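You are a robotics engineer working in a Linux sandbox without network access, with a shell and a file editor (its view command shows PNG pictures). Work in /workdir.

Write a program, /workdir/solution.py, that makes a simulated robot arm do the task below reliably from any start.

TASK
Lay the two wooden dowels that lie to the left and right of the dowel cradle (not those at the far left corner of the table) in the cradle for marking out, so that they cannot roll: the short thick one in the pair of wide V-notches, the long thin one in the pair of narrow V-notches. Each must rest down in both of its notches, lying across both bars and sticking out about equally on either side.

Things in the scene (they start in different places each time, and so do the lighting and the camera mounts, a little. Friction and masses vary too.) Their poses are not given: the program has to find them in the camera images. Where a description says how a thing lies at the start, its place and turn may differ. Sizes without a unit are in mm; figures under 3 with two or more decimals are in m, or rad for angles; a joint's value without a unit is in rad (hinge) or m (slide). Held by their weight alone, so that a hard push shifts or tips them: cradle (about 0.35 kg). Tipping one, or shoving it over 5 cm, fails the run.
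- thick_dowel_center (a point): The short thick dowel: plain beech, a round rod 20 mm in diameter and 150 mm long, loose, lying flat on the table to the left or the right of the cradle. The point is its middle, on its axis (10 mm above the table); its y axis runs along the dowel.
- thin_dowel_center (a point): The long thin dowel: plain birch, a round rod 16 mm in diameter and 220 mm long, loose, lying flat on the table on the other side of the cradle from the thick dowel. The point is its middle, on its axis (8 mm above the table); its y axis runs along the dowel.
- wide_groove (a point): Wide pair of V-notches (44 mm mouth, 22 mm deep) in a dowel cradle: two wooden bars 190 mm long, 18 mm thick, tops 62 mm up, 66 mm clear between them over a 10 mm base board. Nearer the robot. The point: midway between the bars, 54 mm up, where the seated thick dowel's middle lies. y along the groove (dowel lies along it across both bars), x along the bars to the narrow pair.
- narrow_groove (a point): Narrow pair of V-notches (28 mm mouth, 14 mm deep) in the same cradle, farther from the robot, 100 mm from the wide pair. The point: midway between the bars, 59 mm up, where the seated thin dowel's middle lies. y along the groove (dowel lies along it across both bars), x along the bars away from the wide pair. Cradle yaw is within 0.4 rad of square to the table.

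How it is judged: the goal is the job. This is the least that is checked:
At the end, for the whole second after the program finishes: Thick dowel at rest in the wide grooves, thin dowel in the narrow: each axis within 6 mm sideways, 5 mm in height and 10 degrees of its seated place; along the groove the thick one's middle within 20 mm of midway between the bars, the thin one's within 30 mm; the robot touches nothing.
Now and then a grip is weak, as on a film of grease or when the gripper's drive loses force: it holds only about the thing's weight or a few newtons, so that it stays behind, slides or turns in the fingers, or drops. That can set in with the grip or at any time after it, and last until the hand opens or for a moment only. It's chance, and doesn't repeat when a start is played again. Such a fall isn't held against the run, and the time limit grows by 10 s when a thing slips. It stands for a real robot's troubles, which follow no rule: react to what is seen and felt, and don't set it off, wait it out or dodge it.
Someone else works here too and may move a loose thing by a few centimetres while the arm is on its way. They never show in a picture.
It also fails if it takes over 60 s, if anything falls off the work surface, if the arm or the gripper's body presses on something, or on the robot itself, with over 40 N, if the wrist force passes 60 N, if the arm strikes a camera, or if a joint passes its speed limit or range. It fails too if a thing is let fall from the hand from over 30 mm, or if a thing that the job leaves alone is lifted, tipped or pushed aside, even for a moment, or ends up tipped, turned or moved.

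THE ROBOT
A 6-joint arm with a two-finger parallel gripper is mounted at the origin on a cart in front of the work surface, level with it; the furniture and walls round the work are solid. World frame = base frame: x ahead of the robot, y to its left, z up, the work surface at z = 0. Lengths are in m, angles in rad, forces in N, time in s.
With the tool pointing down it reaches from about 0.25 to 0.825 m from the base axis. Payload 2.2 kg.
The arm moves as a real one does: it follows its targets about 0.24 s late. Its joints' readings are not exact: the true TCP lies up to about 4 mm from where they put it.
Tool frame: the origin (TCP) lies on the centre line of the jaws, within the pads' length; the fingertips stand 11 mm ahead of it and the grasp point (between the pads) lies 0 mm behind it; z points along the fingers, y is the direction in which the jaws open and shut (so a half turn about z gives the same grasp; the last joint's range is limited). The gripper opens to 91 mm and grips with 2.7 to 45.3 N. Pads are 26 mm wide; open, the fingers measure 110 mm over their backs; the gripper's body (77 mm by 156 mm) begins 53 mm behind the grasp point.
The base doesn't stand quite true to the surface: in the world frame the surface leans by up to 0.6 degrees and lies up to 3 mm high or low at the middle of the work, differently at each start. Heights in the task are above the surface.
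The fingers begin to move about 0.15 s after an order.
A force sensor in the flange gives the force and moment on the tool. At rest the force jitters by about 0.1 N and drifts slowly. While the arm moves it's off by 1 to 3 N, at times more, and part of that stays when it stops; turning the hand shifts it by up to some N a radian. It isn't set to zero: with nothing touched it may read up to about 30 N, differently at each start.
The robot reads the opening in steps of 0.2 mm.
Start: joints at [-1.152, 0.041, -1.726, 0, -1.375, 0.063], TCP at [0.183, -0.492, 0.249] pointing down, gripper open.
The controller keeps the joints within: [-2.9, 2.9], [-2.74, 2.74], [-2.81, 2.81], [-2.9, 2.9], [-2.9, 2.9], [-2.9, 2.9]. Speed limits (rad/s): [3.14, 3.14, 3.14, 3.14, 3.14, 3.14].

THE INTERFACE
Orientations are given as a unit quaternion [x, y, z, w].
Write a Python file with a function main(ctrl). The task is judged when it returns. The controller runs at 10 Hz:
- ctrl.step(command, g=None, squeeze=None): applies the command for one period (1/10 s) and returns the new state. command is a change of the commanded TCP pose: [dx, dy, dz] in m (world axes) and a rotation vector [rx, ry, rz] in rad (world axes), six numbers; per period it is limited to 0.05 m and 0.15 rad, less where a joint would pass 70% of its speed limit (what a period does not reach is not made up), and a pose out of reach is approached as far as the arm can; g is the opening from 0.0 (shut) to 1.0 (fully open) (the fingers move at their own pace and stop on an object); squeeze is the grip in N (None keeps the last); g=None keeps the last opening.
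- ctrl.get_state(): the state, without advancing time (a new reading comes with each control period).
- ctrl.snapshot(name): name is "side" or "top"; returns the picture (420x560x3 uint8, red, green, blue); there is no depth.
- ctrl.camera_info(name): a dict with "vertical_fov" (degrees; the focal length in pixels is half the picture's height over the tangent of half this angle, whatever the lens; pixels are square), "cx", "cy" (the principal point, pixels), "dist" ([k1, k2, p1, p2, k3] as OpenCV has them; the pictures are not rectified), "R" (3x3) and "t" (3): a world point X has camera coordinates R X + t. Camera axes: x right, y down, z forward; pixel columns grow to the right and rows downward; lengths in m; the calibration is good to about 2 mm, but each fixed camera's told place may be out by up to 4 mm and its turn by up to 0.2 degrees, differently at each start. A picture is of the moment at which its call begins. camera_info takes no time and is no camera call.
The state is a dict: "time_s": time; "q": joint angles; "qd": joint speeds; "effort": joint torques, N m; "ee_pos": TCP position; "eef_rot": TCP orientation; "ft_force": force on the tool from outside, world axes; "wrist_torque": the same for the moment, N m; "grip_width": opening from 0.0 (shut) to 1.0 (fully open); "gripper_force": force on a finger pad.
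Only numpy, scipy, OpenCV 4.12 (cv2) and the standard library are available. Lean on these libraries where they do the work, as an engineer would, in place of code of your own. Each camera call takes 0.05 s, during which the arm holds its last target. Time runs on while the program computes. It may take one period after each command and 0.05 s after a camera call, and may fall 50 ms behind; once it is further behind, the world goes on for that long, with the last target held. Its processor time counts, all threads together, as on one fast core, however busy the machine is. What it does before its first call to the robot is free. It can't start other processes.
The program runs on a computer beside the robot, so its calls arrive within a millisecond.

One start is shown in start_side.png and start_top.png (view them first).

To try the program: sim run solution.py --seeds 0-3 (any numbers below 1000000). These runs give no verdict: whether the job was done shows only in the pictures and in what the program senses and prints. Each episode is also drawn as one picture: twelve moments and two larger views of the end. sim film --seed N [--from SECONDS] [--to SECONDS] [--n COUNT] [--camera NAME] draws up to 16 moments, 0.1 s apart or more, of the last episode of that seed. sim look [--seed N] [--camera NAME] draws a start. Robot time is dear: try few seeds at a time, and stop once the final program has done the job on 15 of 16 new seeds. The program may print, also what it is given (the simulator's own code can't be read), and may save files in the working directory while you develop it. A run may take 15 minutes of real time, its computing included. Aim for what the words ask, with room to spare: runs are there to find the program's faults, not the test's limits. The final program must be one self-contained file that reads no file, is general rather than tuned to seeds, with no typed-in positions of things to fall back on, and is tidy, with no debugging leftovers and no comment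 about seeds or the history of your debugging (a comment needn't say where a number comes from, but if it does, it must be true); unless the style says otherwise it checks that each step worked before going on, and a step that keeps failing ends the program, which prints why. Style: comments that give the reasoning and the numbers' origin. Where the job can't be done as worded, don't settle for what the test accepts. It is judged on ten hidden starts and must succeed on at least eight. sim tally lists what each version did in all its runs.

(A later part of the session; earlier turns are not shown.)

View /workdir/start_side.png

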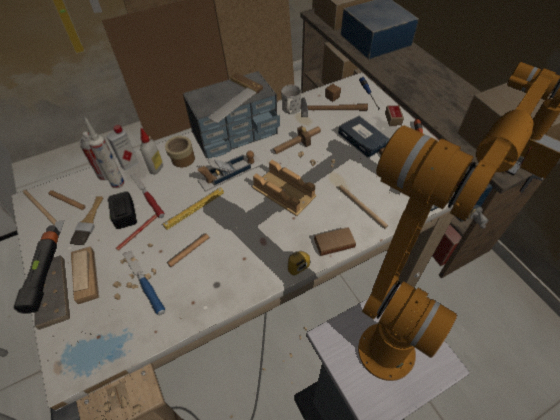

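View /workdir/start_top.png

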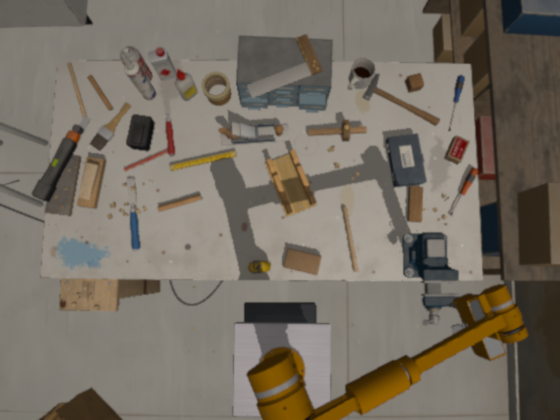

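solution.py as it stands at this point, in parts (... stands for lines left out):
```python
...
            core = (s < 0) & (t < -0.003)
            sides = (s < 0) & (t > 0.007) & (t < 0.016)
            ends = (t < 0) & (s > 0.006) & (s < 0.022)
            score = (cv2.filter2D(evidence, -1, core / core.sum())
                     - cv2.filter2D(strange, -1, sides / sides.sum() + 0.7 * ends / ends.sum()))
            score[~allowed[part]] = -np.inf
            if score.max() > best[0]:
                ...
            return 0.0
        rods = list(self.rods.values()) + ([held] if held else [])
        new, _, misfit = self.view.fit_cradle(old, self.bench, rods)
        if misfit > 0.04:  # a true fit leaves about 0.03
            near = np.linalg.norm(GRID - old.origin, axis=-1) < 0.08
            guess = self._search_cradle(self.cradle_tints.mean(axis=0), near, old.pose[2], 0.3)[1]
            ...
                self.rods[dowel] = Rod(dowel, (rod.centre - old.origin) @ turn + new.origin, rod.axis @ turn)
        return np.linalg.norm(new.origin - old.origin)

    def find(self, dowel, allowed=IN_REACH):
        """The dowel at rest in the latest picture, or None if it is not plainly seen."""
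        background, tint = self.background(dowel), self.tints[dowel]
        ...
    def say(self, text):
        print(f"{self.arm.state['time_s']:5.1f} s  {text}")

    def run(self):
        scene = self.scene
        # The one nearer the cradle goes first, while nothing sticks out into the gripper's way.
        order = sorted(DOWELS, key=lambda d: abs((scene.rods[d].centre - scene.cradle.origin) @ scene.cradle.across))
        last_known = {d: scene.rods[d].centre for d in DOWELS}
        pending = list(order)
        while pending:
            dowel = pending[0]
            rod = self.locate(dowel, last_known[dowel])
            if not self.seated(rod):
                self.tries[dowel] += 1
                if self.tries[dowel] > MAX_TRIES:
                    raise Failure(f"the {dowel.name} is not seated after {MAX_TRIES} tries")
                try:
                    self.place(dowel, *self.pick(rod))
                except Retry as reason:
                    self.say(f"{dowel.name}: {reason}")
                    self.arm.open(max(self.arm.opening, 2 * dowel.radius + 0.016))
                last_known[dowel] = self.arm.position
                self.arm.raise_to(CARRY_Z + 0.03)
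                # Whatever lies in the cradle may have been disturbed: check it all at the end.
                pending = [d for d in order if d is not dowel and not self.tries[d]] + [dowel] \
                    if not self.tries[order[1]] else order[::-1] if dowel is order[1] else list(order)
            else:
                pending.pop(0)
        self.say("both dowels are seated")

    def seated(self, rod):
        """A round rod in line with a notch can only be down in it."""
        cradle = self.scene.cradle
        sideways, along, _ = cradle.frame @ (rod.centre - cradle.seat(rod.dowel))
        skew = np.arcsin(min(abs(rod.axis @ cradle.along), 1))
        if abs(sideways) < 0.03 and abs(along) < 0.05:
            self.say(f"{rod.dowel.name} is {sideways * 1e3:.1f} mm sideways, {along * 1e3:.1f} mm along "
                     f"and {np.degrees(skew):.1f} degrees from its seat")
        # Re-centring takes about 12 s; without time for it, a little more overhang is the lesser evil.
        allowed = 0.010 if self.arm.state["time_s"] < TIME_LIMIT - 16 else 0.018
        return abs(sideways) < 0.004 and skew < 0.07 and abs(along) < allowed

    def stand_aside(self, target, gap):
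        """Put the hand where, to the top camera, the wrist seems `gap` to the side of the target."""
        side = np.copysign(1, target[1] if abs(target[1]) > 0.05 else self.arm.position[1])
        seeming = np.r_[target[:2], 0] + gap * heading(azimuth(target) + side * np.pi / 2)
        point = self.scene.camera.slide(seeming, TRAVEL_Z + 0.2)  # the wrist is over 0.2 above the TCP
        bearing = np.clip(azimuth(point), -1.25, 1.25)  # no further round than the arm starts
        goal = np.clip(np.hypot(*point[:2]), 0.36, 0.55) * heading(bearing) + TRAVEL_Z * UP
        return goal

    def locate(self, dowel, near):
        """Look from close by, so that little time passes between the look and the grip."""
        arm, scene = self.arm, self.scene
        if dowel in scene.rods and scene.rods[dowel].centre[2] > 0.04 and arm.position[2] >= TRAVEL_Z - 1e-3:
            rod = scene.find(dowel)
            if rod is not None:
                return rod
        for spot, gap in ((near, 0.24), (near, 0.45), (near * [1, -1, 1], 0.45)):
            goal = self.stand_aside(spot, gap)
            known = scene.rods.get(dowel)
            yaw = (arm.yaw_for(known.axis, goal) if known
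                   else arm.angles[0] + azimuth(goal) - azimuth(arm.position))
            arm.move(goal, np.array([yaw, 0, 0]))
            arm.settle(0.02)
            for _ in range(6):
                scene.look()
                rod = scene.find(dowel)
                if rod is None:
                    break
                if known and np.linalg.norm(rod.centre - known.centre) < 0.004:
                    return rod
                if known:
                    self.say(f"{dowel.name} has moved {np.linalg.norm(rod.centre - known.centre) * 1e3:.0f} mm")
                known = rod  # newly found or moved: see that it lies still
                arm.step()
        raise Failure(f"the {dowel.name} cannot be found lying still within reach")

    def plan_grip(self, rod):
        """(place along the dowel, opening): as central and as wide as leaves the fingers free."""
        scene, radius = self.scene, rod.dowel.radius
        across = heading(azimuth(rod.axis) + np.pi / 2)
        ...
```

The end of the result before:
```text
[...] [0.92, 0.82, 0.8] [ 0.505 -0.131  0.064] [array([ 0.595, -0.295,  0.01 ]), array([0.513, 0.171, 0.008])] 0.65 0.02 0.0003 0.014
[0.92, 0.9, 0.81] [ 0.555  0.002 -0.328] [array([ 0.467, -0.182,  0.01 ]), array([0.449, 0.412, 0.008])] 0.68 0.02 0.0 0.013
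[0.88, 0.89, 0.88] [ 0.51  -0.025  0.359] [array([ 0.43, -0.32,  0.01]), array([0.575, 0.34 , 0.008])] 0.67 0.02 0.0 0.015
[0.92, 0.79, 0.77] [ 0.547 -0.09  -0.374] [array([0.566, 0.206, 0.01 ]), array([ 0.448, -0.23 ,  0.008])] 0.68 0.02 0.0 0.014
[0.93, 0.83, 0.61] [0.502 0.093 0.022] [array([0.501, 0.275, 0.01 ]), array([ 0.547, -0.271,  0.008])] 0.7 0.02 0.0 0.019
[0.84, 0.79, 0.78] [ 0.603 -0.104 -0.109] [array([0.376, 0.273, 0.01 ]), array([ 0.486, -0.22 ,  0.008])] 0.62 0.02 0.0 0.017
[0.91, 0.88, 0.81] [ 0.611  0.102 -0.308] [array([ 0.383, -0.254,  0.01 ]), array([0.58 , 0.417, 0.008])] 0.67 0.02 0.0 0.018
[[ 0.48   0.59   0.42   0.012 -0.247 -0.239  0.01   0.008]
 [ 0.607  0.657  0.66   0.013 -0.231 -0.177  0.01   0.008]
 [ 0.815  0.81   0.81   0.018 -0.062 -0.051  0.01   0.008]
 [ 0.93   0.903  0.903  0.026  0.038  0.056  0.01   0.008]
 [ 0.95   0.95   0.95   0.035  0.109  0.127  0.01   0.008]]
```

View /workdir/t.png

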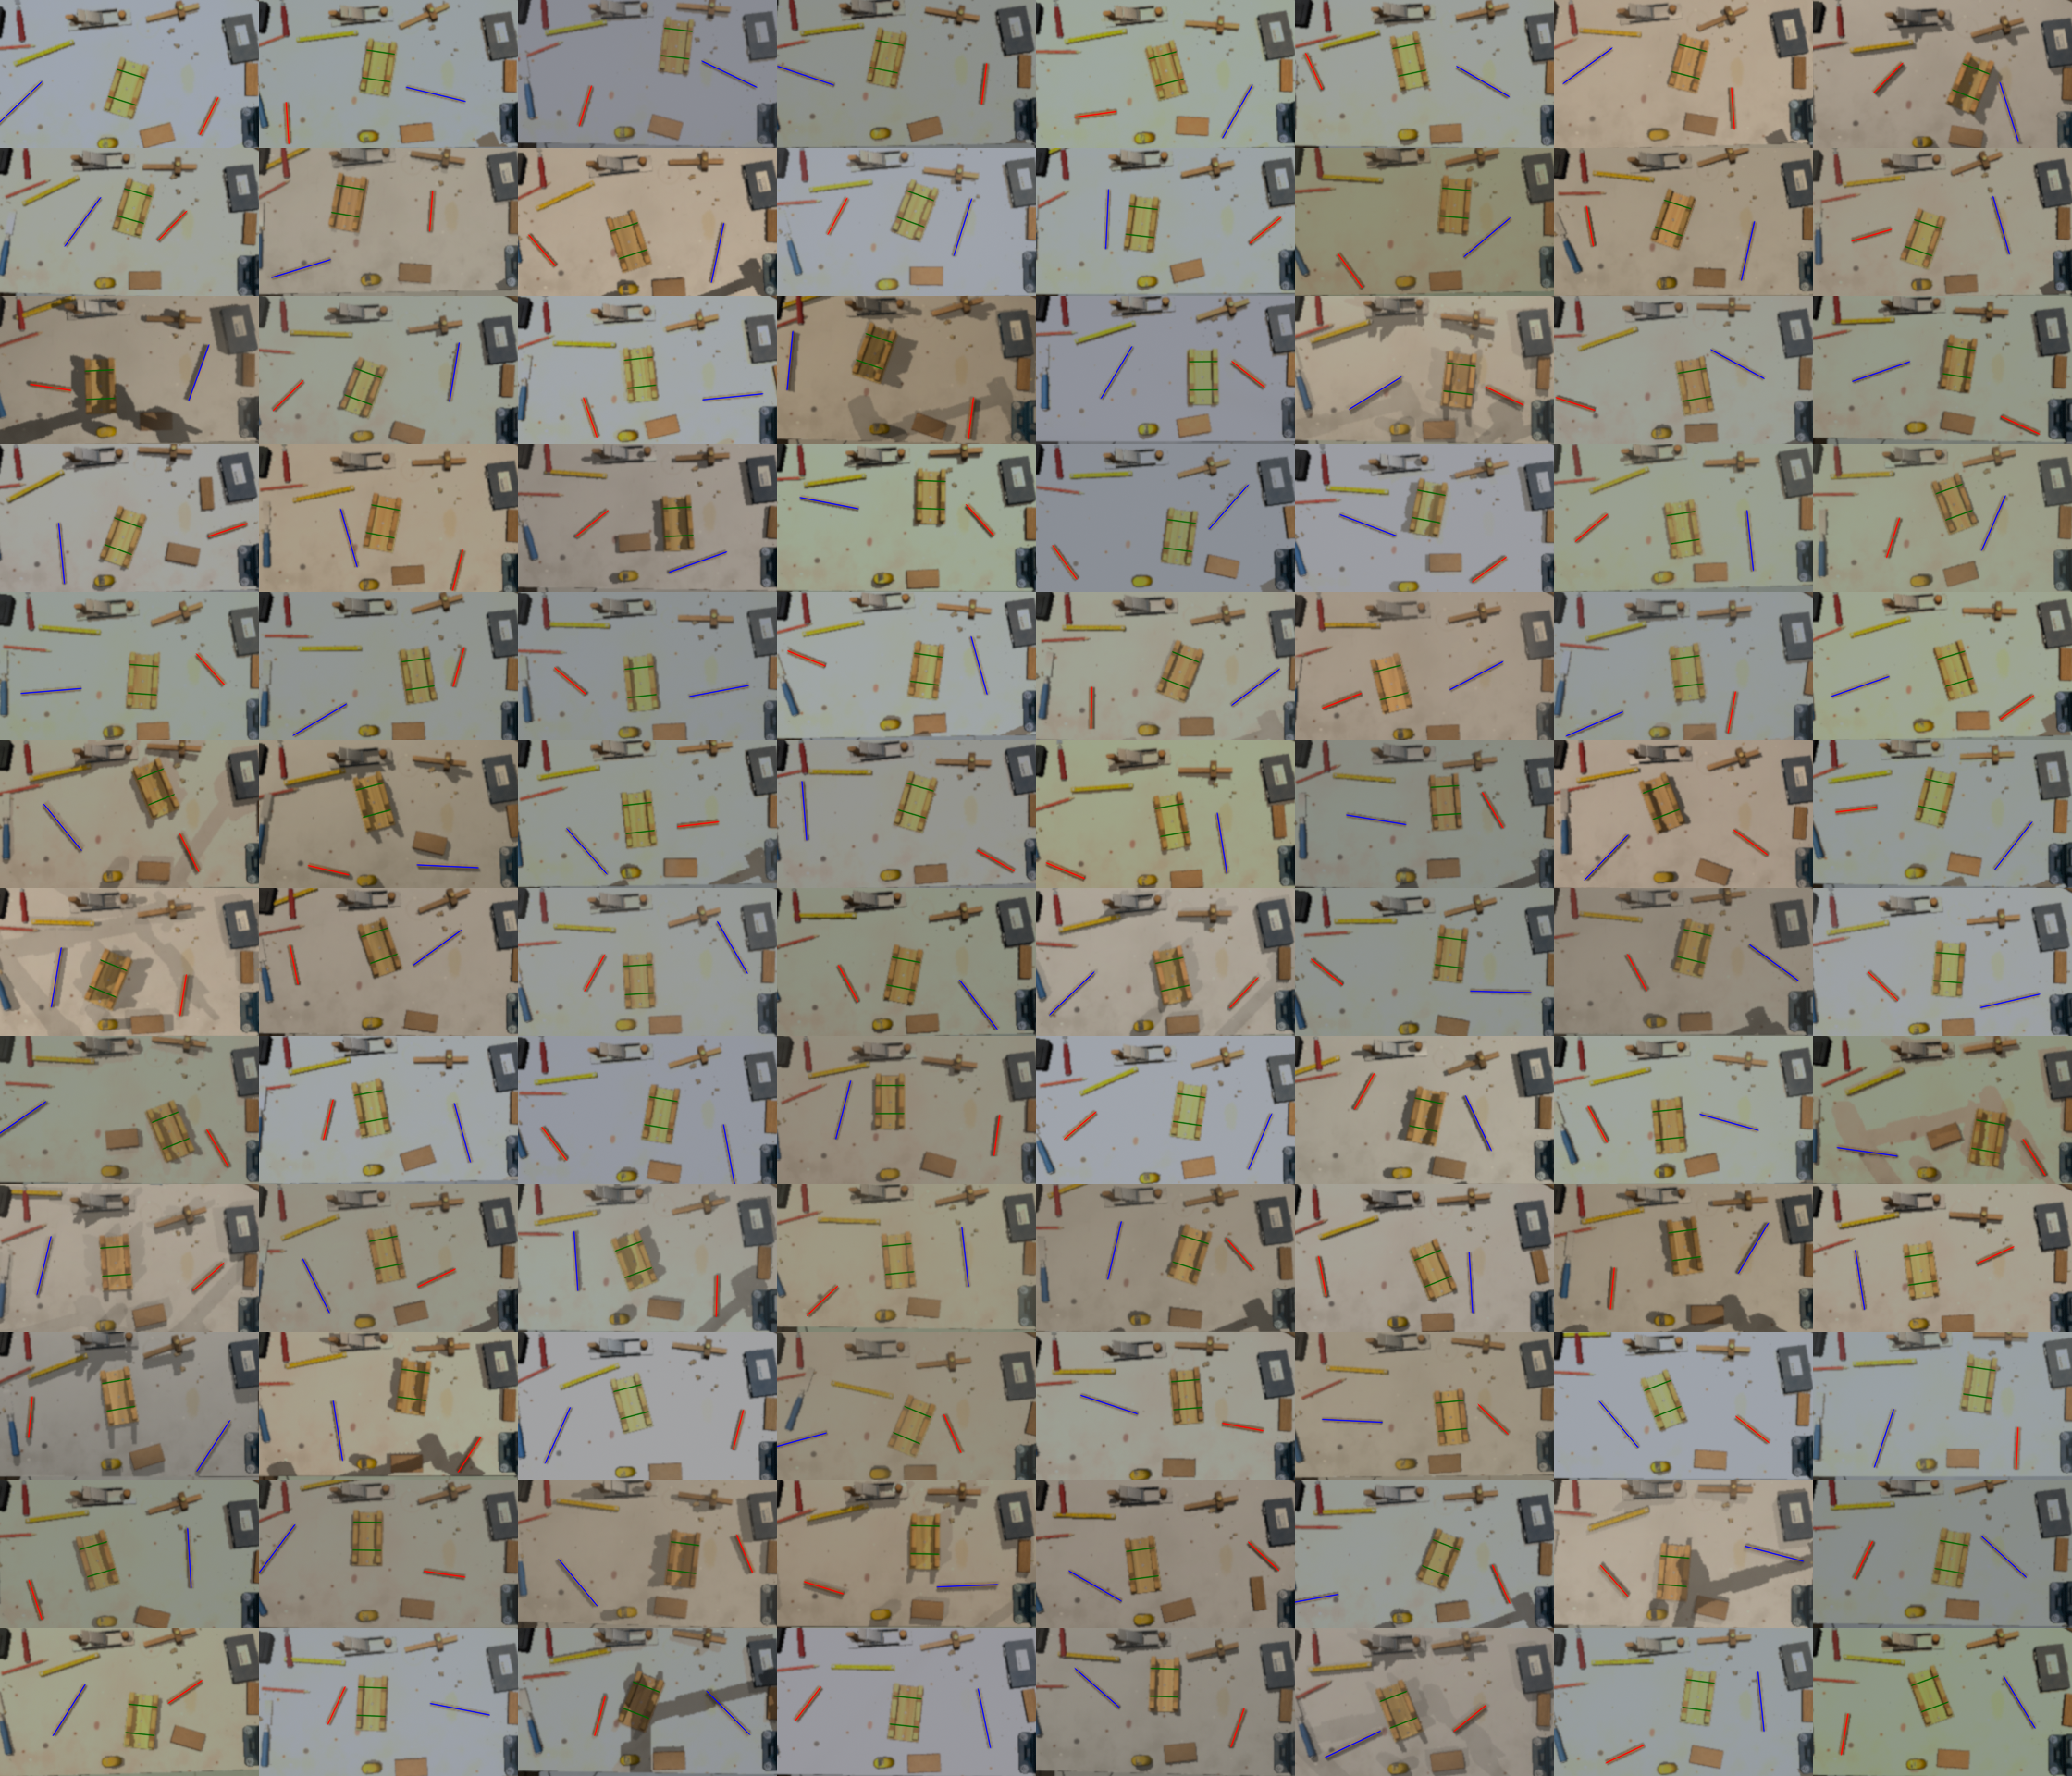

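```bash
cd /workdir; python3 - <<'E'
s=open('solution.py').read()
def R(a,b):
    global s
    assert s.count(a)==1,(a,s.count(a));s=s.replace(a,b)
def between(a,b,new):
    global s
    i=s.index(a);j=s.index(b,i);s=s[:i]+new+s[j:]
R("cv2.filter2D(evidence, -1, core / core.sum())","cv2.filter2D(evidence, -1, np.float32(core / core.sum()))")
R("cv2.filter2D(strange, -1, sides / sides.sum() + 0.7 * ends / ends.sum()))","cv2.filter2D(strange, -1, np.float32(sides / sides.sum() + 0.7 * ends / ends.sum())))")
R("if misfit > 0.04:  # a true fit leaves about 0.03","if misfit > 0.03:  # a true fit usually leaves about 0.02")
R("def find(self, dowel, allowed=IN_REACH):","""def follow(self, dowel, anywhere):
        \"\"\"Find the dowel again: where it was, or else (slower) anywhere in reach.\"\"\"
        known = self.rods.get(dowel)
        rod = known and self.find(dowel, np.linalg.norm((GRID - known.centre)[..., :2], axis=-1) < 0.07)
        return rod or (self.find(dowel, IN_REACH) if anywhere else None)

    def find(self, dowel, allowed):""")
between("    def run(self):","    def plan_grip",'''    def run(self):
        scene, arm = self.scene, self.arm
        # The one nearer the cradle goes first, while nothing sticks out into the gripper's way.
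        order = sorted(DOWELS, key=lambda d: abs(self.error(scene.rods[d])[1]))

        def unseated():
            return next((d for d in order if d not in scene.rods or not self.seated(scene.rods[d])), None)

        while True:
            dowel = unseated()
            self.survey([dowel] if dowel else order)
            if unseated() is not dowel:
                continue
            if dowel is None:
                break
            self.tries[dowel] += 1
            if self.tries[dowel] > MAX_TRIES:
                raise Failure(f"the {dowel.name} is not seated after {MAX_TRIES} tries")
            try:
                self.place(dowel, *self.pick(scene.rods[dowel]))
            except Retry as reason:
                self.say(f"{dowel.name}: {reason}")
                arm.open(max(arm.opening, 2 * dowel.radius + 0.016))
            arm.raise_to(CARRY_Z + 0.03)
        for dowel in DOWELS:
            sideways, along, skew = self.error(scene.rods[dowel])
            self.say(f"{dowel.name} is seen seated: {sideways * 1e3:.1f} mm sideways, "
                     f"{along * 1e3:.1f} mm along, {np.degrees(skew):.1f} degrees off")

    def error(self, rod):
        """The rod's offset from its seat, across and along the groove, and its angle to it."""
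        cradle = self.scene.cradle
        sideways, along, _ = cradle.frame @ (rod.centre - cradle.seat(rod.dowel))
        return sideways, along, np.arcsin(min(abs(rod.axis @ cradle.along), 1))

    def seated(self, rod):
        """A round rod that spans both bars in line with the notches can only be down in them."""
        sideways, along, skew = self.error(rod)
        # Re-centring takes about 12 s; without time for it, uneven overhang is the lesser evil.
        uneven = 0.010 if self.arm.state["time_s"] < TIME_LIMIT - 16 else 0.018
        return abs(sideways) < 0.004 and skew < 0.07 and abs(along) < uneven

    def stand_aside(self, target, gap, side):
        """Where the hand must be for its wrist to seem `gap` beside the target to the top camera."""
        seeming = np.r_[target[:2], 0] + gap * heading(azimuth(target) + side * np.pi / 2)
        point = self.scene.camera.slide(seeming, TRAVEL_Z + 0.2)  # the wrist is over 0.2 above the TCP
        bearing = np.clip(azimuth(point), -1.25, 1.25)  # about as far round as the arm starts
        return np.clip(np.hypot(*point[:2]), 0.36, 0.55) * heading(bearing) + TRAVEL_Z * UP

    def survey(self, wanted):
        """See these dowels lying still, from close by so that the grip can follow at once."""
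        arm, scene = self.arm, self.scene
        known = scene.rods.get(wanted[0])
        target = known.centre if known else arm.position  # a lost one is near where it was lost
        side = np.copysign(1, target[1] if abs(target[1]) > 0.05 else arm.position[1])
        for gap, way in ((0.24, side), (0.5, side), (0.5, -side)):
            goal = self.stand_aside(target, gap, way)
            yaw = arm.angles[0] + azimuth(goal) - azimuth(arm.position)
            if known and len(wanted) == 1:
                yaw = arm.yaw_for(known.axis, target) + azimuth(goal) - azimuth(target)
            arm.move(goal, np.array([yaw, 0, 0]))
            arm.settle(0.02)
            for _ in range(6):
                scene.look()
                before = dict(scene.rods)
                now = {d: scene.follow(d, d in wanted) for d in DOWELS}
                if any(now[d] is None for d in wanted):
                    break
                moving = [d for d in wanted
                          if d not in before or np.linalg.norm(now[d].centre - before[d].centre) > 0.008]
                if not moving:
                    return
                self.say(f"{moving[0].name} is in a new place; looking again")
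                arm.step()
        raise Failure(f"the {' or the '.join(d.name for d in wanted)} is not seen lying still within reach")

''')
open('solution.py','w').write(s)
E
cat > tail.py <<'E'


_main = main
def main(ctrl):
    import pickle, os, traceback, sys, io, time
    L=[];S=[];txt=[]
    class W:
        def step(s,c,g=None,q=None):
            st=ctrl.step(c,g,q); f=sys._getframe(2)
            L.append(dict(st,c=np.array(c),fn=f.f_code.co_name+'/'+f.f_back.f_code.co_name)); return st
        def snapshot(s,n):
            st=ctrl.get_state(); im=ctrl.snapshot(n); S.append((n,st,im)); return im
        def get_state(s): return ctrl.get_state()
        def camera_info(s,n): return ctrl.camera_info(n)
    try: _main(W())
    except Exception: print(traceback.format_exc())
    tag='%d_%d'%(time.time()%100000,os.getpid())
    print('log',tag,'end',round(ctrl.get_state()['time_s'],1))
    end={c:ctrl.snapshot(c) for c in ('top','side')}
    pickle.dump((L,S,{c:ctrl.camera_info(c) for c in('top','side')},end),open('/workdir/data/r%s.pkl'%tag,'wb'))
E
cat > go.sh <<'E'
cat solution.py tail.py > dev.py; sim run dev.py --seeds $1
E
sh go.sh 0-1
```

```text
seed 0: ran (31.27 s, 1.52 s of it while the program computed)
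  peaks (forces smoothed over 0.04 s; joint_speed as a share of its limit): {'wrist_N': 19.91, 'joint_speed': 0.34}
  printed:
      7.5 s  thick dowel gripped
     10.1 s  thick dowel is held 2.0 mm off its middle, swung 0.2 degrees; camera and arm differ by 0.2 mm
     14.4 s  thick dowel let go
     21.5 s  thin dowel gripped
     24.0 s  thin dowel is held -0.2 mm off its middle, swung 0.3 degrees; camera and arm differ by -1.8 mm
     27.9 s  thin dowel let go
     29.6 s  thick dowel is seen seated: 1.3 mm sideways, -1.1 mm along, 0.1 degrees off
     29.6 s  thin dowel is seen seated: 1.1 mm sideways, -0.4 mm along, 0.1 degrees off
    log 26558_2421 end 29.9
seed 1: ran (32.19 s, 1.64 s of it while the program computed)
  peaks (forces smoothed over 0.04 s; joint_speed as a share of its limit): {'wrist_N': 18.52, 'joint_speed': 0.61}
  printed:
      7.3 s  thick dowel gripped
      9.6 s  thick dowel is held 1.2 mm off its middle, swung -0.6 degrees; camera and arm differ by -0.3 mm
     14.1 s  thick dowel let go
     21.9 s  thin dowel gripped
     24.4 s  thin dowel is held -0.5 mm off its middle, swung 0.1 degrees; camera and arm differ by -1.3 mm
     28.8 s  thin dowel let go
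     30.5 s  thick dowel is seen seated: 0.6 mm sideways, -1.9 mm along, 0.1 degrees off
     30.5 s  thin dowel is seen seated: 0.4 mm sideways, -2.8 mm along, 0.0 degrees off
    log 26560_2420 end 30.8
seed 0 drawn, picture: /workdir/pics/film_11_0.png
seed 1 drawn, picture: /workdir/pics/film_11_1.png
2 run
```

View /workdir/pics/film_11_1.png

```bash
cd /workdir; cat > lg.py <<'E'
import pickle,sys,numpy as np,cv2
import solution as So
np.set_printoptions(precision=1,suppress=True,linewidth=190)
L,S,I,E=pickle.load(open(f'data/r{sys.argv[1]}.pkl','rb'))
if len(sys.argv)>2:
  for s in L:
    if float(sys.argv[2])<s['time_s']<float(sys.argv[3]):print(round(s['time_s'],1),s['fn'],s['c'][:3]*1000,s['ee_pos']*1000,s['ft_force'],round(s['grip_width']*91,1),round(s['gripper_force'],1))
print(np.array([s['q'] for s in L]).min(0),np.array([s['q'] for s in L]).max(0))
T=[]
for n,st,im in S:
    if n!='top':continue
    v=So.View(So.Camera(I['top'],im.shape),im,st)
    o=cv2.resize(im[110:310,110:440,::-1],None,fx=2,fy=2,interpolation=2)
    m=cv2.resize((~v.visible[110:310,110:440]).astype(np.uint8),None,fx=2,fy=2,interpolation=0)
    cv2.drawContours(o,cv2.findContours(m,1,1)[0],-1,(255,0,0));cv2.putText(o,'%.1f'%st['time_s'],(5,25),0,.8,(0,0,255),2);T.append(o)
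T+=[T[0]*0]*(-len(T)%3)
cv2.imwrite('t.png',np.vstack([np.hstack(T[i:i+3]) for i in range(0,len(T),3)]))
E
python3 lg.py 26560_2420 0 15.5
```

View /workdir/t.png

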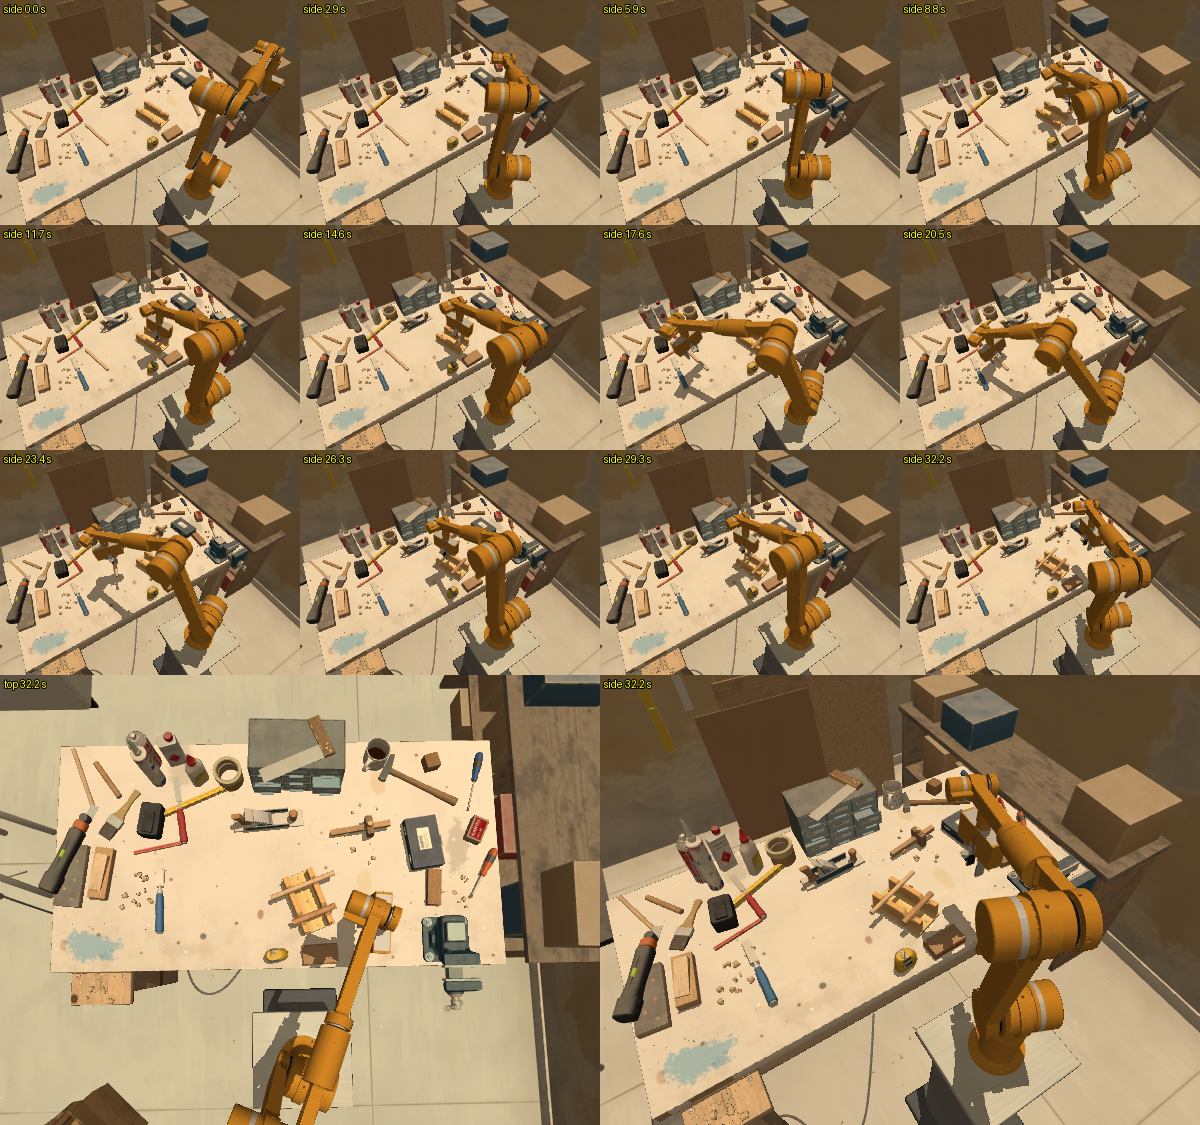

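```text
0.9 move/survey [ 7.   5.1 -2.4] [ 182.7 -491.7  248.7] [ 0.7 -7.7 -3.6] 91.0 0.0
1.0 move/survey [13.6 10.4 -4.9] [ 184.6 -491.1  249.7] [ 0.5 -7.1 -4.1] 91.0 0.0
1.1 move/survey [19.6 16.3 -7.3] [ 192.5 -488.4  250.6] [-0.3 -8.9 -2.3] 91.0 0.0
1.2 move/survey [24.4 22.9 -9.7] [ 205.2 -478.3  245.5] [-0.5 -8.5 -4. ] 91.0 0.0
1.3 move/survey [22.4 24.1 -9.7] [ 223.1 -463.2  238.4] [ 1.2 -6.5 -3.3] 91.0 0.0
1.4 move/survey [15.5 18.8 -7.3] [ 244.1 -444.   230.3] [ 1.9 -6.6 -2.4] 91.0 0.0
1.5 move/survey [ 9.7 12.8 -4.9] [ 263.7 -423.7  222. ] [ 2.3 -4.9 -4.3] 91.0 0.0
1.6 move/survey [ 4.6  6.5 -2.4] [ 279.3 -405.6  215. ] [ 1.9 -5.6 -2.9] 91.0 0.0
1.7 settle/survey [0. 0. 0.] [ 290.1 -391.9  209.8] [ 2.2 -4.9 -4.5] 91.0 0.0
1.8 settle/survey [0. 0. 0.] [ 295.9 -383.6  206.2] [ 1.4 -6.2 -3.3] 91.0 0.0
2.2 move/pick [ 6.5  1.7 -4. ] [ 299.6 -376.   201.2] [ 1.7 -6.2 -3.7] 91.0 0.0
2.3 move/pick [13.1  3.7 -8. ] [ 301.9 -375.3  201.2] [ 2.3 -4.8 -2.8] 88.6 0.0
2.4 move/pick [ 19.7   6.4 -12. ] [ 308.1 -373.   197.3] [ 1.7 -5.8 -2.2] 78.9 0.0
2.5 move/pick [ 26.2  10.1 -16. ] [ 319.  -368.   187.2] [ 1.  -6.3 -3.1] 68.0 0.0
2.6 move/pick [ 26.   11.8 -16. ] [ 336.  -361.2  174.2] [ 1.8 -4.5 -3.9] 61.0 0.0
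2.7 move/pick [ 19.3  10.  -12. ] [ 357.9 -352.9  160.8] [ 2.1 -5.8 -2.2] 60.1 0.0
2.8 move/pick [12.8  7.2 -8. ] [ 379.8 -343.1  147.1] [ 1.7 -5.7 -1.5] 60.1 0.0
2.9 move/pick [ 6.3  3.8 -4. ] [ 398.2 -333.6  135.3] [ 3.2 -4.7 -4.3] 60.1 0.0
3.0 move/pick [ 0.  -0.  -5.1] [ 412.1 -326.4  126.8] [ 1.4 -5.3 -3. ] 60.1 0.0
3.1 move/pick [  0.    0.  -10.1] [ 421.3 -323.   121.5] [ 2.4 -5.1 -2.8] 60.1 0.0
3.2 move/pick [  0.    0.  -15.2] [ 426.1 -321.8  115.4] [ 2.9 -5.3 -3.1] 60.1 0.0
3.3 move/pick [  0.    0.  -20.2] [ 430.4 -322.9  107.8] [ 2.8 -4.4 -3.1] 60.1 0.0
3.4 move/pick [  0.    0.  -15.2] [ 433.3 -324.    95.4] [ 1.6 -4.5 -2.5] 60.1 0.0
3.5 move/pick [  0.    0.  -10.1] [ 432.5 -323.1   78.4] [ 2.3 -5.3 -2. ] 60.1 0.0
3.6 move/pick [ 0.   0.  -5.1] [ 431.4 -322.2   63.1] [ 2.1 -4.9 -3.6] 60.1 0.0
3.7 settle/pick [0. 0. 0.] [ 430.4 -321.4   51.7] [ 1.9 -4.8 -4.1] 60.1 0.0
3.8 settle/pick [0. 0. 0.] [ 430.  -321.    45.3] [ 2.5 -4.1 -4.5] 60.1 0.0
3.9 settle/pick [0. 0. 0.] [ 430.  -320.8   42.5] [ 2.2 -4.2 -3.3] 60.1 0.0
4.0 settle/pick [0. 0. 0.] [ 430.  -320.8   41.3] [ 2.1 -4.4 -2.6] 60.1 0.0
4.1 feel_down/pick [ 0.   0.  -1.5] [ 430.  -320.7   40.7] [ 2.3 -4.2 -2.8] 60.1 0.0
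4.2 feel_down/pick [ 0.   0.  -1.5] [ 429.9 -320.7   39.9] [ 2.2 -4.5 -2.8] 60.1 0.0
4.3 feel_down/pick [ 0.   0.  -1.5] [ 429.8 -320.6   38.7] [ 2.4 -5.1 -2.9] 60.1 0.0
4.4 feel_down/pick [ 0.   0.  -1.5] [ 429.7 -320.6   37.2] [ 2.  -4.1 -3.2] 60.1 0.0
4.5 feel_down/pick [ 0.   0.  -1.5] [ 429.7 -320.5   35.7] [ 1.9 -5.3 -2.9] 60.1 0.0
4.6 feel_down/pick [ 0.   0.  -1.5] [ 429.7 -320.5   34.2] [ 2.4 -4.6 -3.2] 60.1 0.0
4.7 feel_down/pick [ 0.   0.  -1.5] [ 429.7 -320.4   32.7] [ 2.3 -5.2 -3.1] 60.1 0.0
4.8 feel_down/pick [ 0.   0.  -1.5] [ 429.8 -320.3   31.2] [ 2.6 -4.8 -2.6] 60.1 0.0
4.9 feel_down/pick [ 0.   0.  -1.5] [ 429.8 -320.3   29.7] [ 2.8 -4.7 -2.2] 60.1 0.0
5.0 feel_down/pick [ 0.   0.  -1.5] [ 429.8 -320.3   28.2] [ 2.  -5.5 -2.8] 60.1 0.0
5.1 feel_down/pick [ 0.   0.  -1.5] [ 429.8 -320.3   26.7] [ 2.2 -4.7 -2.2] 60.1 0.0
5.2 feel_down/pick [ 0.   0.  -1.5] [ 429.8 -320.3   25.2] [ 2.6 -4.7 -2.1] 60.1 0.0
5.3 feel_down/pick [ 0.   0.  -1.5] [ 429.8 -320.3   23.7] [ 2.4 -3.8 -2.5] 60.1 0.0
5.4 feel_down/pick [ 0.   0.  -1.5] [ 429.8 -320.3   22.2] [ 2.4 -4.6 -2.4] 60.1 0.0
5.5 feel_down/pick [ 0.   0.  -1.5] [ 429.8 -320.3   20.7] [ 2.3 -5.1 -2.4] 60.1 0.0
5.6 feel_down/pick [ 0.   0.  -1.5] [ 429.8 -320.3   19.2] [ 2.9 -4.8 -2.5] 60.1 0.0
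5.7 feel_down/pick [ 0.   0.  -1.5] [ 429.8 -320.3   17.7] [ 1.6 -4.6 -2.5] 60.1 0.0
5.8 feel_down/pick [ 0.   0.  -1.5] [ 429.8 -320.3   16.2] [ 2.1 -4.8 -2.5] 60.1 0.0
5.9 feel_down/pick [ 0.   0.  -1.5] [ 429.8 -320.3   14.7] [ 2.2 -5.3 -2.9] 60.1 0.0
6.0 feel_down/pick [ 0.   0.  -1.5] [ 429.8 -320.3   13.2] [ 1.6 -4.6 -2.8] 60.1 0.0
6.1 feel_down/pick [ 0.   0.  -1.5] [ 429.8 -320.3   12.5] [-0.4 -2.2 10.9] 60.1 6.9
6.2 _ease_off/feel_down [ 0.  0. 10.] [ 429.8 -320.3   12.4] [-0.7 -1.3 15.3] 60.1 9.0
6.3 _ease_off/feel_down [0. 0. 0.] [ 429.8 -320.4   12.4] [-1.2 -1.1 14.8] 60.1 8.9
6.4 _ease_off/feel_down [0. 0. 0.] [ 429.8 -320.3   12.6] [ 0.7 -3.7  0.3] 60.1 1.6
6.5 _ease_off/feel_down [0. 0. 0.] [ 429.4 -320.1   13. ] [ 1.6 -4.6 -3.3] 60.1 0.0
6.6 _ease_off/feel_down [ 0.   0.  -3.5] [ 429.  -319.8   14.3] [ 3.2 -4.6 -3.3] 60.1 0.0
6.7 close/pick [0. 0. 0.] [ 429.1 -319.9   14.9] [ 2.8 -4.6 -3.5] 60.1 0.0
6.8 close/pick [0. 0. 0.] [ 429.1 -319.9   14.9] [ 2.9 -4.5 -3.1] 57.6 0.0
6.9 close/pick [0. 0. 0.] [ 429.1 -319.9   14.9] [ 3.  -4.2 -3.3] 47.9 0.0
7.0 close/pick [0. 0. 0.] [ 429.1 -319.9   14.9] [ 2.9 -4.3 -3.3] 37.0 0.0
7.1 close/pick [0. 0. 0.] [ 429.1 -319.9   14.9] [ 2.9 -4.4 -3.4] 26.2 0.0
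7.2 close/pick [0. 0. 0.] [ 429.1 -319.9   14.9] [ 3.  -4.7 -3.7] 19.4 30.0
7.3 close/pick [0. 0. 0.] [ 429.1 -319.9   14.9] [ 2.8 -4.7 -3.2] 19.4 30.0
7.4 move/raise_to [ 0.  -0.   7.6] [ 429.1 -319.9   14.9] [ 2.7 -4.9 -3. ] 19.4 30.0
7.5 move/raise_to [ 0.   0.  15.2] [ 429.5 -320.1   16. ] [ 2.7 -5.  -4.1] 19.4 30.0
7.6 move/raise_to [ 0.   0.  22.8] [ 427.8 -319.1   22.2] [ 2.5 -5.5 -4.6] 19.4 30.0
7.7 move/raise_to [ 0.   0.  22.8] [ 426.8 -318.4   35.4] [ 1.2 -5.6 -4.5] 19.4 30.0
7.8 move/raise_to [ 0.   0.  15.2] [ 428.1 -319.2   54.6] [ 2.7 -6.  -2.4] 19.4 30.0
7.9 move/raise_to [0.  0.  7.6] [ 428.7 -319.6   73.3] [ 2.2 -5.2 -4.2] 19.4 30.0
8.0 move/show [3.2 7.7 0. ] [ 429.1 -319.7   88.2] [ 3.2 -5.  -3.3] 19.4 30.0
8.1 move/show [ 6.1 15.5  0. ] [ 430.6 -317.6   97.5] [ 1.  -3.9 -3.6] 19.4 30.0
8.2 move/show [ 8.1 23.4  0. ] [ 436.  -311.6  104.3] [ 3.  -5.7 -4.5] 19.4 30.0
8.3 move/show [ 8.9 31.4  0. ] [ 443.7 -298.8  108.7] [ 1.4 -7.3 -3.6] 19.4 30.0
8.4 move/show [ 6.7 31.5  0. ] [ 450.8 -277.   109.4] [ 1.4 -6.6 -3.8] 19.4 30.0
8.5 move/show [ 4.6 31.4  0. ] [ 458.3 -249.7  109.6] [ 2.  -5.9 -4.5] 19.4 30.0
8.6 move/show [ 2.6 31.1  0. ] [ 464.6 -219.6  111. ] [ 2.4 -5.5 -3.9] 19.4 30.0
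8.7 move/show [ 0.5 30.8  0. ] [ 465.8 -187.8  108.1] [ 1.2 -5.5 -5.2] 19.4 30.0
8.8 move/show [-1.5 30.3  0. ] [ 468.5 -157.1  107.6] [ 3.4 -6.5 -4.7] 19.4 30.0
8.9 move/show [-2.4 22.3  0. ] [ 470.  -127.8  107.9] [ 2.3 -7.4 -3.3] 19.4 30.0
9.0 move/show [-2.2 14.7  0. ] [ 469.8 -101.1  108.2] [ 1.4 -6.  -4.7] 19.4 30.0
9.1 move/show [-1.2  7.3  0. ] [468.2 -78.3 108. ] [ 3.6 -7.  -4.8] 19.4 30.0
9.2 settle/show [0. 0. 0.] [466.5 -62.2 108.1] [ 2.5 -6.8 -3.7] 19.4 30.0
9.3 settle/show [0. 0. 0.] [465.2 -52.8 108.2] [ 2.1 -6.2 -4.2] 19.4 30.0
9.4 settle/show [0. 0. 0.] [464.3 -48.  108.1] [ 2.  -7.8 -4.2] 19.4 30.0
9.5 settle/show [0. 0. 0.] [463.7 -45.8 107.4] [ 2.6 -7.4 -5. ] 19.4 30.0
9.6 settle/show [0. 0. 0.] [463.3 -44.8 106.7] [ 2.8 -7.1 -3.8] 19.4 30.0
9.8 move/place [-0.   0.1 -0.5] [463.1 -43.8 106.1] [ 1.7 -7.3 -3.3] 19.4 30.0
9.9 move/place [-0.   0.1 -0.9] [464.2 -43.  106.1] [ 1.6 -7.2 -4.1] 19.4 30.0
10.0 move/place [-0.   0.2 -1.4] [466.4 -41.4 105.5] [ 2.6 -6.8 -4.7] 19.4 30.0
10.1 move/place [-0.   0.3 -1.9] [466.2 -40.7 104.4] [ 2.6 -7.1 -4.1] 19.4 30.0
10.2 move/place [-0.   0.2 -1.4] [466.1 -40.4 103.1] [ 2.6 -7.  -3.5] 19.4 30.0
10.3 move/place [-0.   0.1 -0.9] [465.6 -40.1 102.1] [ 2.8 -7.7 -3.9] 19.4 30.0
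10.4 move/place [-0.   0.1 -0.5] [465.2 -39.9 101.4] [ 1.8 -7.4 -3.6] 19.4 30.0
10.5 move/place [ 0.   0.  -1.7] [465.  -39.9 100.8] [ 2.  -6.8 -3.2] 19.4 30.0
10.6 move/place [ 0.   0.  -3.3] [465.  -40.  100.1] [ 2.3 -7.2 -3.9] 19.4 30.0
10.7 move/place [ 0.  0. -5.] [465.  -40.3  97.8] [ 1.2 -7.4 -3.1] 19.4 30.0
10.8 move/place [ 0.   0.  -3.3] [464.3 -40.9  93.9] [ 1.2 -7.1 -3.4] 19.4 30.0
10.9 move/place [ 0.   0.  -1.7] [464.  -41.4  90.8] [ 1.8 -7.  -3. ] 19.4 30.0
11.0 settle/place [0. 0. 0.] [464.1 -41.8  88.8] [ 1.5 -7.5 -3.4] 19.4 30.0
11.1 settle/place [0. 0. 0.] [463.8 -42.   86.7] [ 1.2 -6.9 -3.5] 19.4 30.0
11.2 settle/place [0. 0. 0.] [463.5 -42.1  85.1] [ 1.4 -7.5 -3.1] 19.4 30.0
11.3 settle/place [0. 0. 0.] [463.3 -42.2  84.2] [ 1.1 -7.8 -3.8] 19.4 30.0
11.4 feel_down/place [ 0.   0.  -1.5] [463.2 -42.2  83.7] [ 1.6 -7.6 -3.1] 19.4 30.0
11.5 feel_down/place [ 0.   0.  -1.5] [463.2 -42.2  83. ] [ 1.7 -7.8 -3.2] 19.4 30.0
11.6 feel_down/place [ 0.   0.  -1.5] [463.1 -42.2  81.9] [ 1.3 -7.1 -3.3] 19.4 30.0
11.7 feel_down/place [ 0.   0.  -1.5] [463.  -42.2  80.5] [ 1.  -7.9 -3.8] 19.4 30.0
11.8 feel_down/place [ 0.   0.  -1.5] [463.  -42.2  79.1] [ 0.9 -7.6 -3.8] 19.4 30.0
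11.9 feel_down/place [ 0.   0.  -1.5] [463.  -42.2  77.6] [ 1.2 -7.5 -3.2] 19.4 30.0
12.0 feel_down/place [ 0.   0.  -1.5] [463.  -42.2  76.1] [ 1.8 -8.3 -3.7] 19.4 30.0
12.1 feel_down/place [ 0.   0.  -1.5] [463.  -42.2  74.6] [ 1.6 -7.5 -3.5] 19.4 30.0
12.2 feel_down/place [ 0.   0.  -1.5] [463.  -42.2  73.1] [ 1.4 -7.  -3.5] 19.4 30.0
12.3 feel_down/place [ 0.   0.  -1.5] [463.  -42.2  71.6] [ 1.3 -7.  -2.3] 19.4 30.0
12.4 feel_down/place [ 0.   0.  -1.5] [463.  -42.2  70.1] [ 1.2 -7.9 -2.8] 19.4 30.0
12.5 feel_down/place [ 0.   0.  -1.5] [463.  -42.2  68.6] [ 0.9 -6.9 -2.3] 19.4 30.0
12.6 feel_down/place [ 0.   0.  -1.5] [463.  -42.2  67.1] [ 0.9 -6.9 -2.2] 19.4 30.0
12.7 feel_down/place [ 0.   0.  -1.5] [463.  -42.2  65.6] [ 0.7 -6.8 -2. ] 19.4 30.0
12.8 feel_down/place [ 0.   0.  -1.5] [463.  -42.2  64.1] [ 0.8 -7.  -3. ] 19.4 30.0
12.9 feel_down/place [ 0.   0.  -1.5] [463.  -42.2  62.6] [ 2.  -6.7 -3.3] 19.4 30.0
13.0 feel_down/place [ 0.   0.  -1.5] [463.  -42.2  61.1] [ 1.5 -8.3 -2.9] 19.4 30.0
13.1 feel_down/place [ 0.   0.  -1.5] [463.4 -42.2  59.8] [ 2.2 -6.7 -1.5] 19.4 30.0
13.2 feel_down/place [ 0.   0.  -1.5] [464.1 -42.2  58.9] [ 2.  -7.2 -0.3] 19.4 30.0
13.3 _ease_off/feel_down [ 0.  0. 10.] [464.4 -42.2  58.3] [ 1.3 -6.4  7.1] 19.4 30.0
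13.4 _ease_off/feel_down [0. 0. 0.] [464.4 -42.2  58.3] [ 1.5 -6.7  7. ] 19.4 30.0
13.5 _ease_off/feel_down [0. 0. 0.] [463.7 -42.2  58.7] [ 2.6 -6.4 -1.7] 19.4 30.0
13.6 _ease_off/feel_down [0. 0. 0.] [462.1 -42.2  59.9] [ 1.8 -7.5 -3.6] 19.4 30.0
13.7 _ease_off/feel_down [ 0.   0.  -3.5] [461.7 -42.1  61.3] [ 1.3 -7.1 -4.5] 19.4 30.0
13.8 open/place [0. 0. 0.] [461.8 -42.1  61.6] [ 1.5 -6.6 -4.4] 19.4 30.0
13.9 open/place [0. 0. 0.] [461.8 -42.1  61.6] [ 2.5 -6.2 -4.4] 21.8 0.2
14.0 open/place [0. 0. 0.] [461.8 -42.1  61.6] [ 1.6 -6.6 -4.1] 31.2 0.0
14.1 open/place [0. 0. 0.] [461.8 -42.1  61.6] [ 1.  -6.5 -4. ] 40.2 0.0
14.2 move/raise_to [0.  0.  8.3] [461.8 -42.1  61.6] [ 1.6 -6.5 -4.1] 41.9 0.0
14.3 move/raise_to [ 0.   0.  16.6] [462.1 -42.2  62.5] [ 1.1 -7.2 -4.6] 41.9 0.0
14.4 move/raise_to [ 0.   0.  24.9] [459.6 -42.1  68.6] [ 0.6 -6.9 -4. ] 41.9 0.0
14.5 move/raise_to [ 0.   0.  16.6] [460.3 -42.1  84. ] [ 0.6 -5.9 -5.4] 41.9 0.0
14.6 move/raise_to [0.  0.  8.3] [461.7 -42.2 102. ] [ 2.  -6.7 -4.2] 41.9 0.0
14.7 move/survey [2.3 7.5 1.3] [462.2 -42.2 117. ] [ 2.  -7.5 -3.5] 41.9 0.0
14.8 move/survey [ 4.1 15.2  2.5] [463.2 -41.1 127.1] [ 1.4 -7.9 -3.4] 41.9 0.0
14.9 move/survey [ 5.3 23.2  3.8] [465.5 -33.9 133.1] [ 1.1 -8.2 -3.5] 41.9 0.0
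15.0 move/survey [ 5.2 31.7  5. ] [469.5 -19.5 138.7] [ 1.9 -9.3 -2.8] 41.9 0.0
15.1 move/survey [ 3.1 32.4  5. ] [474.7   1.8 144.7] [ 0.5 -9.6 -2.3] 41.9 0.0
15.2 move/survey [ 0.9 32.9  5. ] [479.4  28.5 149.6] [ 1.5 -8.3 -5.3] 41.9 0.0
15.3 move/survey [-1.4 33.3  5. ] [482.7  58.6 154.4] [ 1.6 -6.3 -4.4] 41.9 0.0
15.4 move/survey [-3.7 33.6  5. ] [484.2  90.4 159.4] [ 3.2 -6.4 -2.7] 41.9 0.0
[-1.2 -0.1 -2.1 -0.2 -1.6 -0.3] [ 0.8  0.6 -1.4  0.  -0.9  1.3]
```

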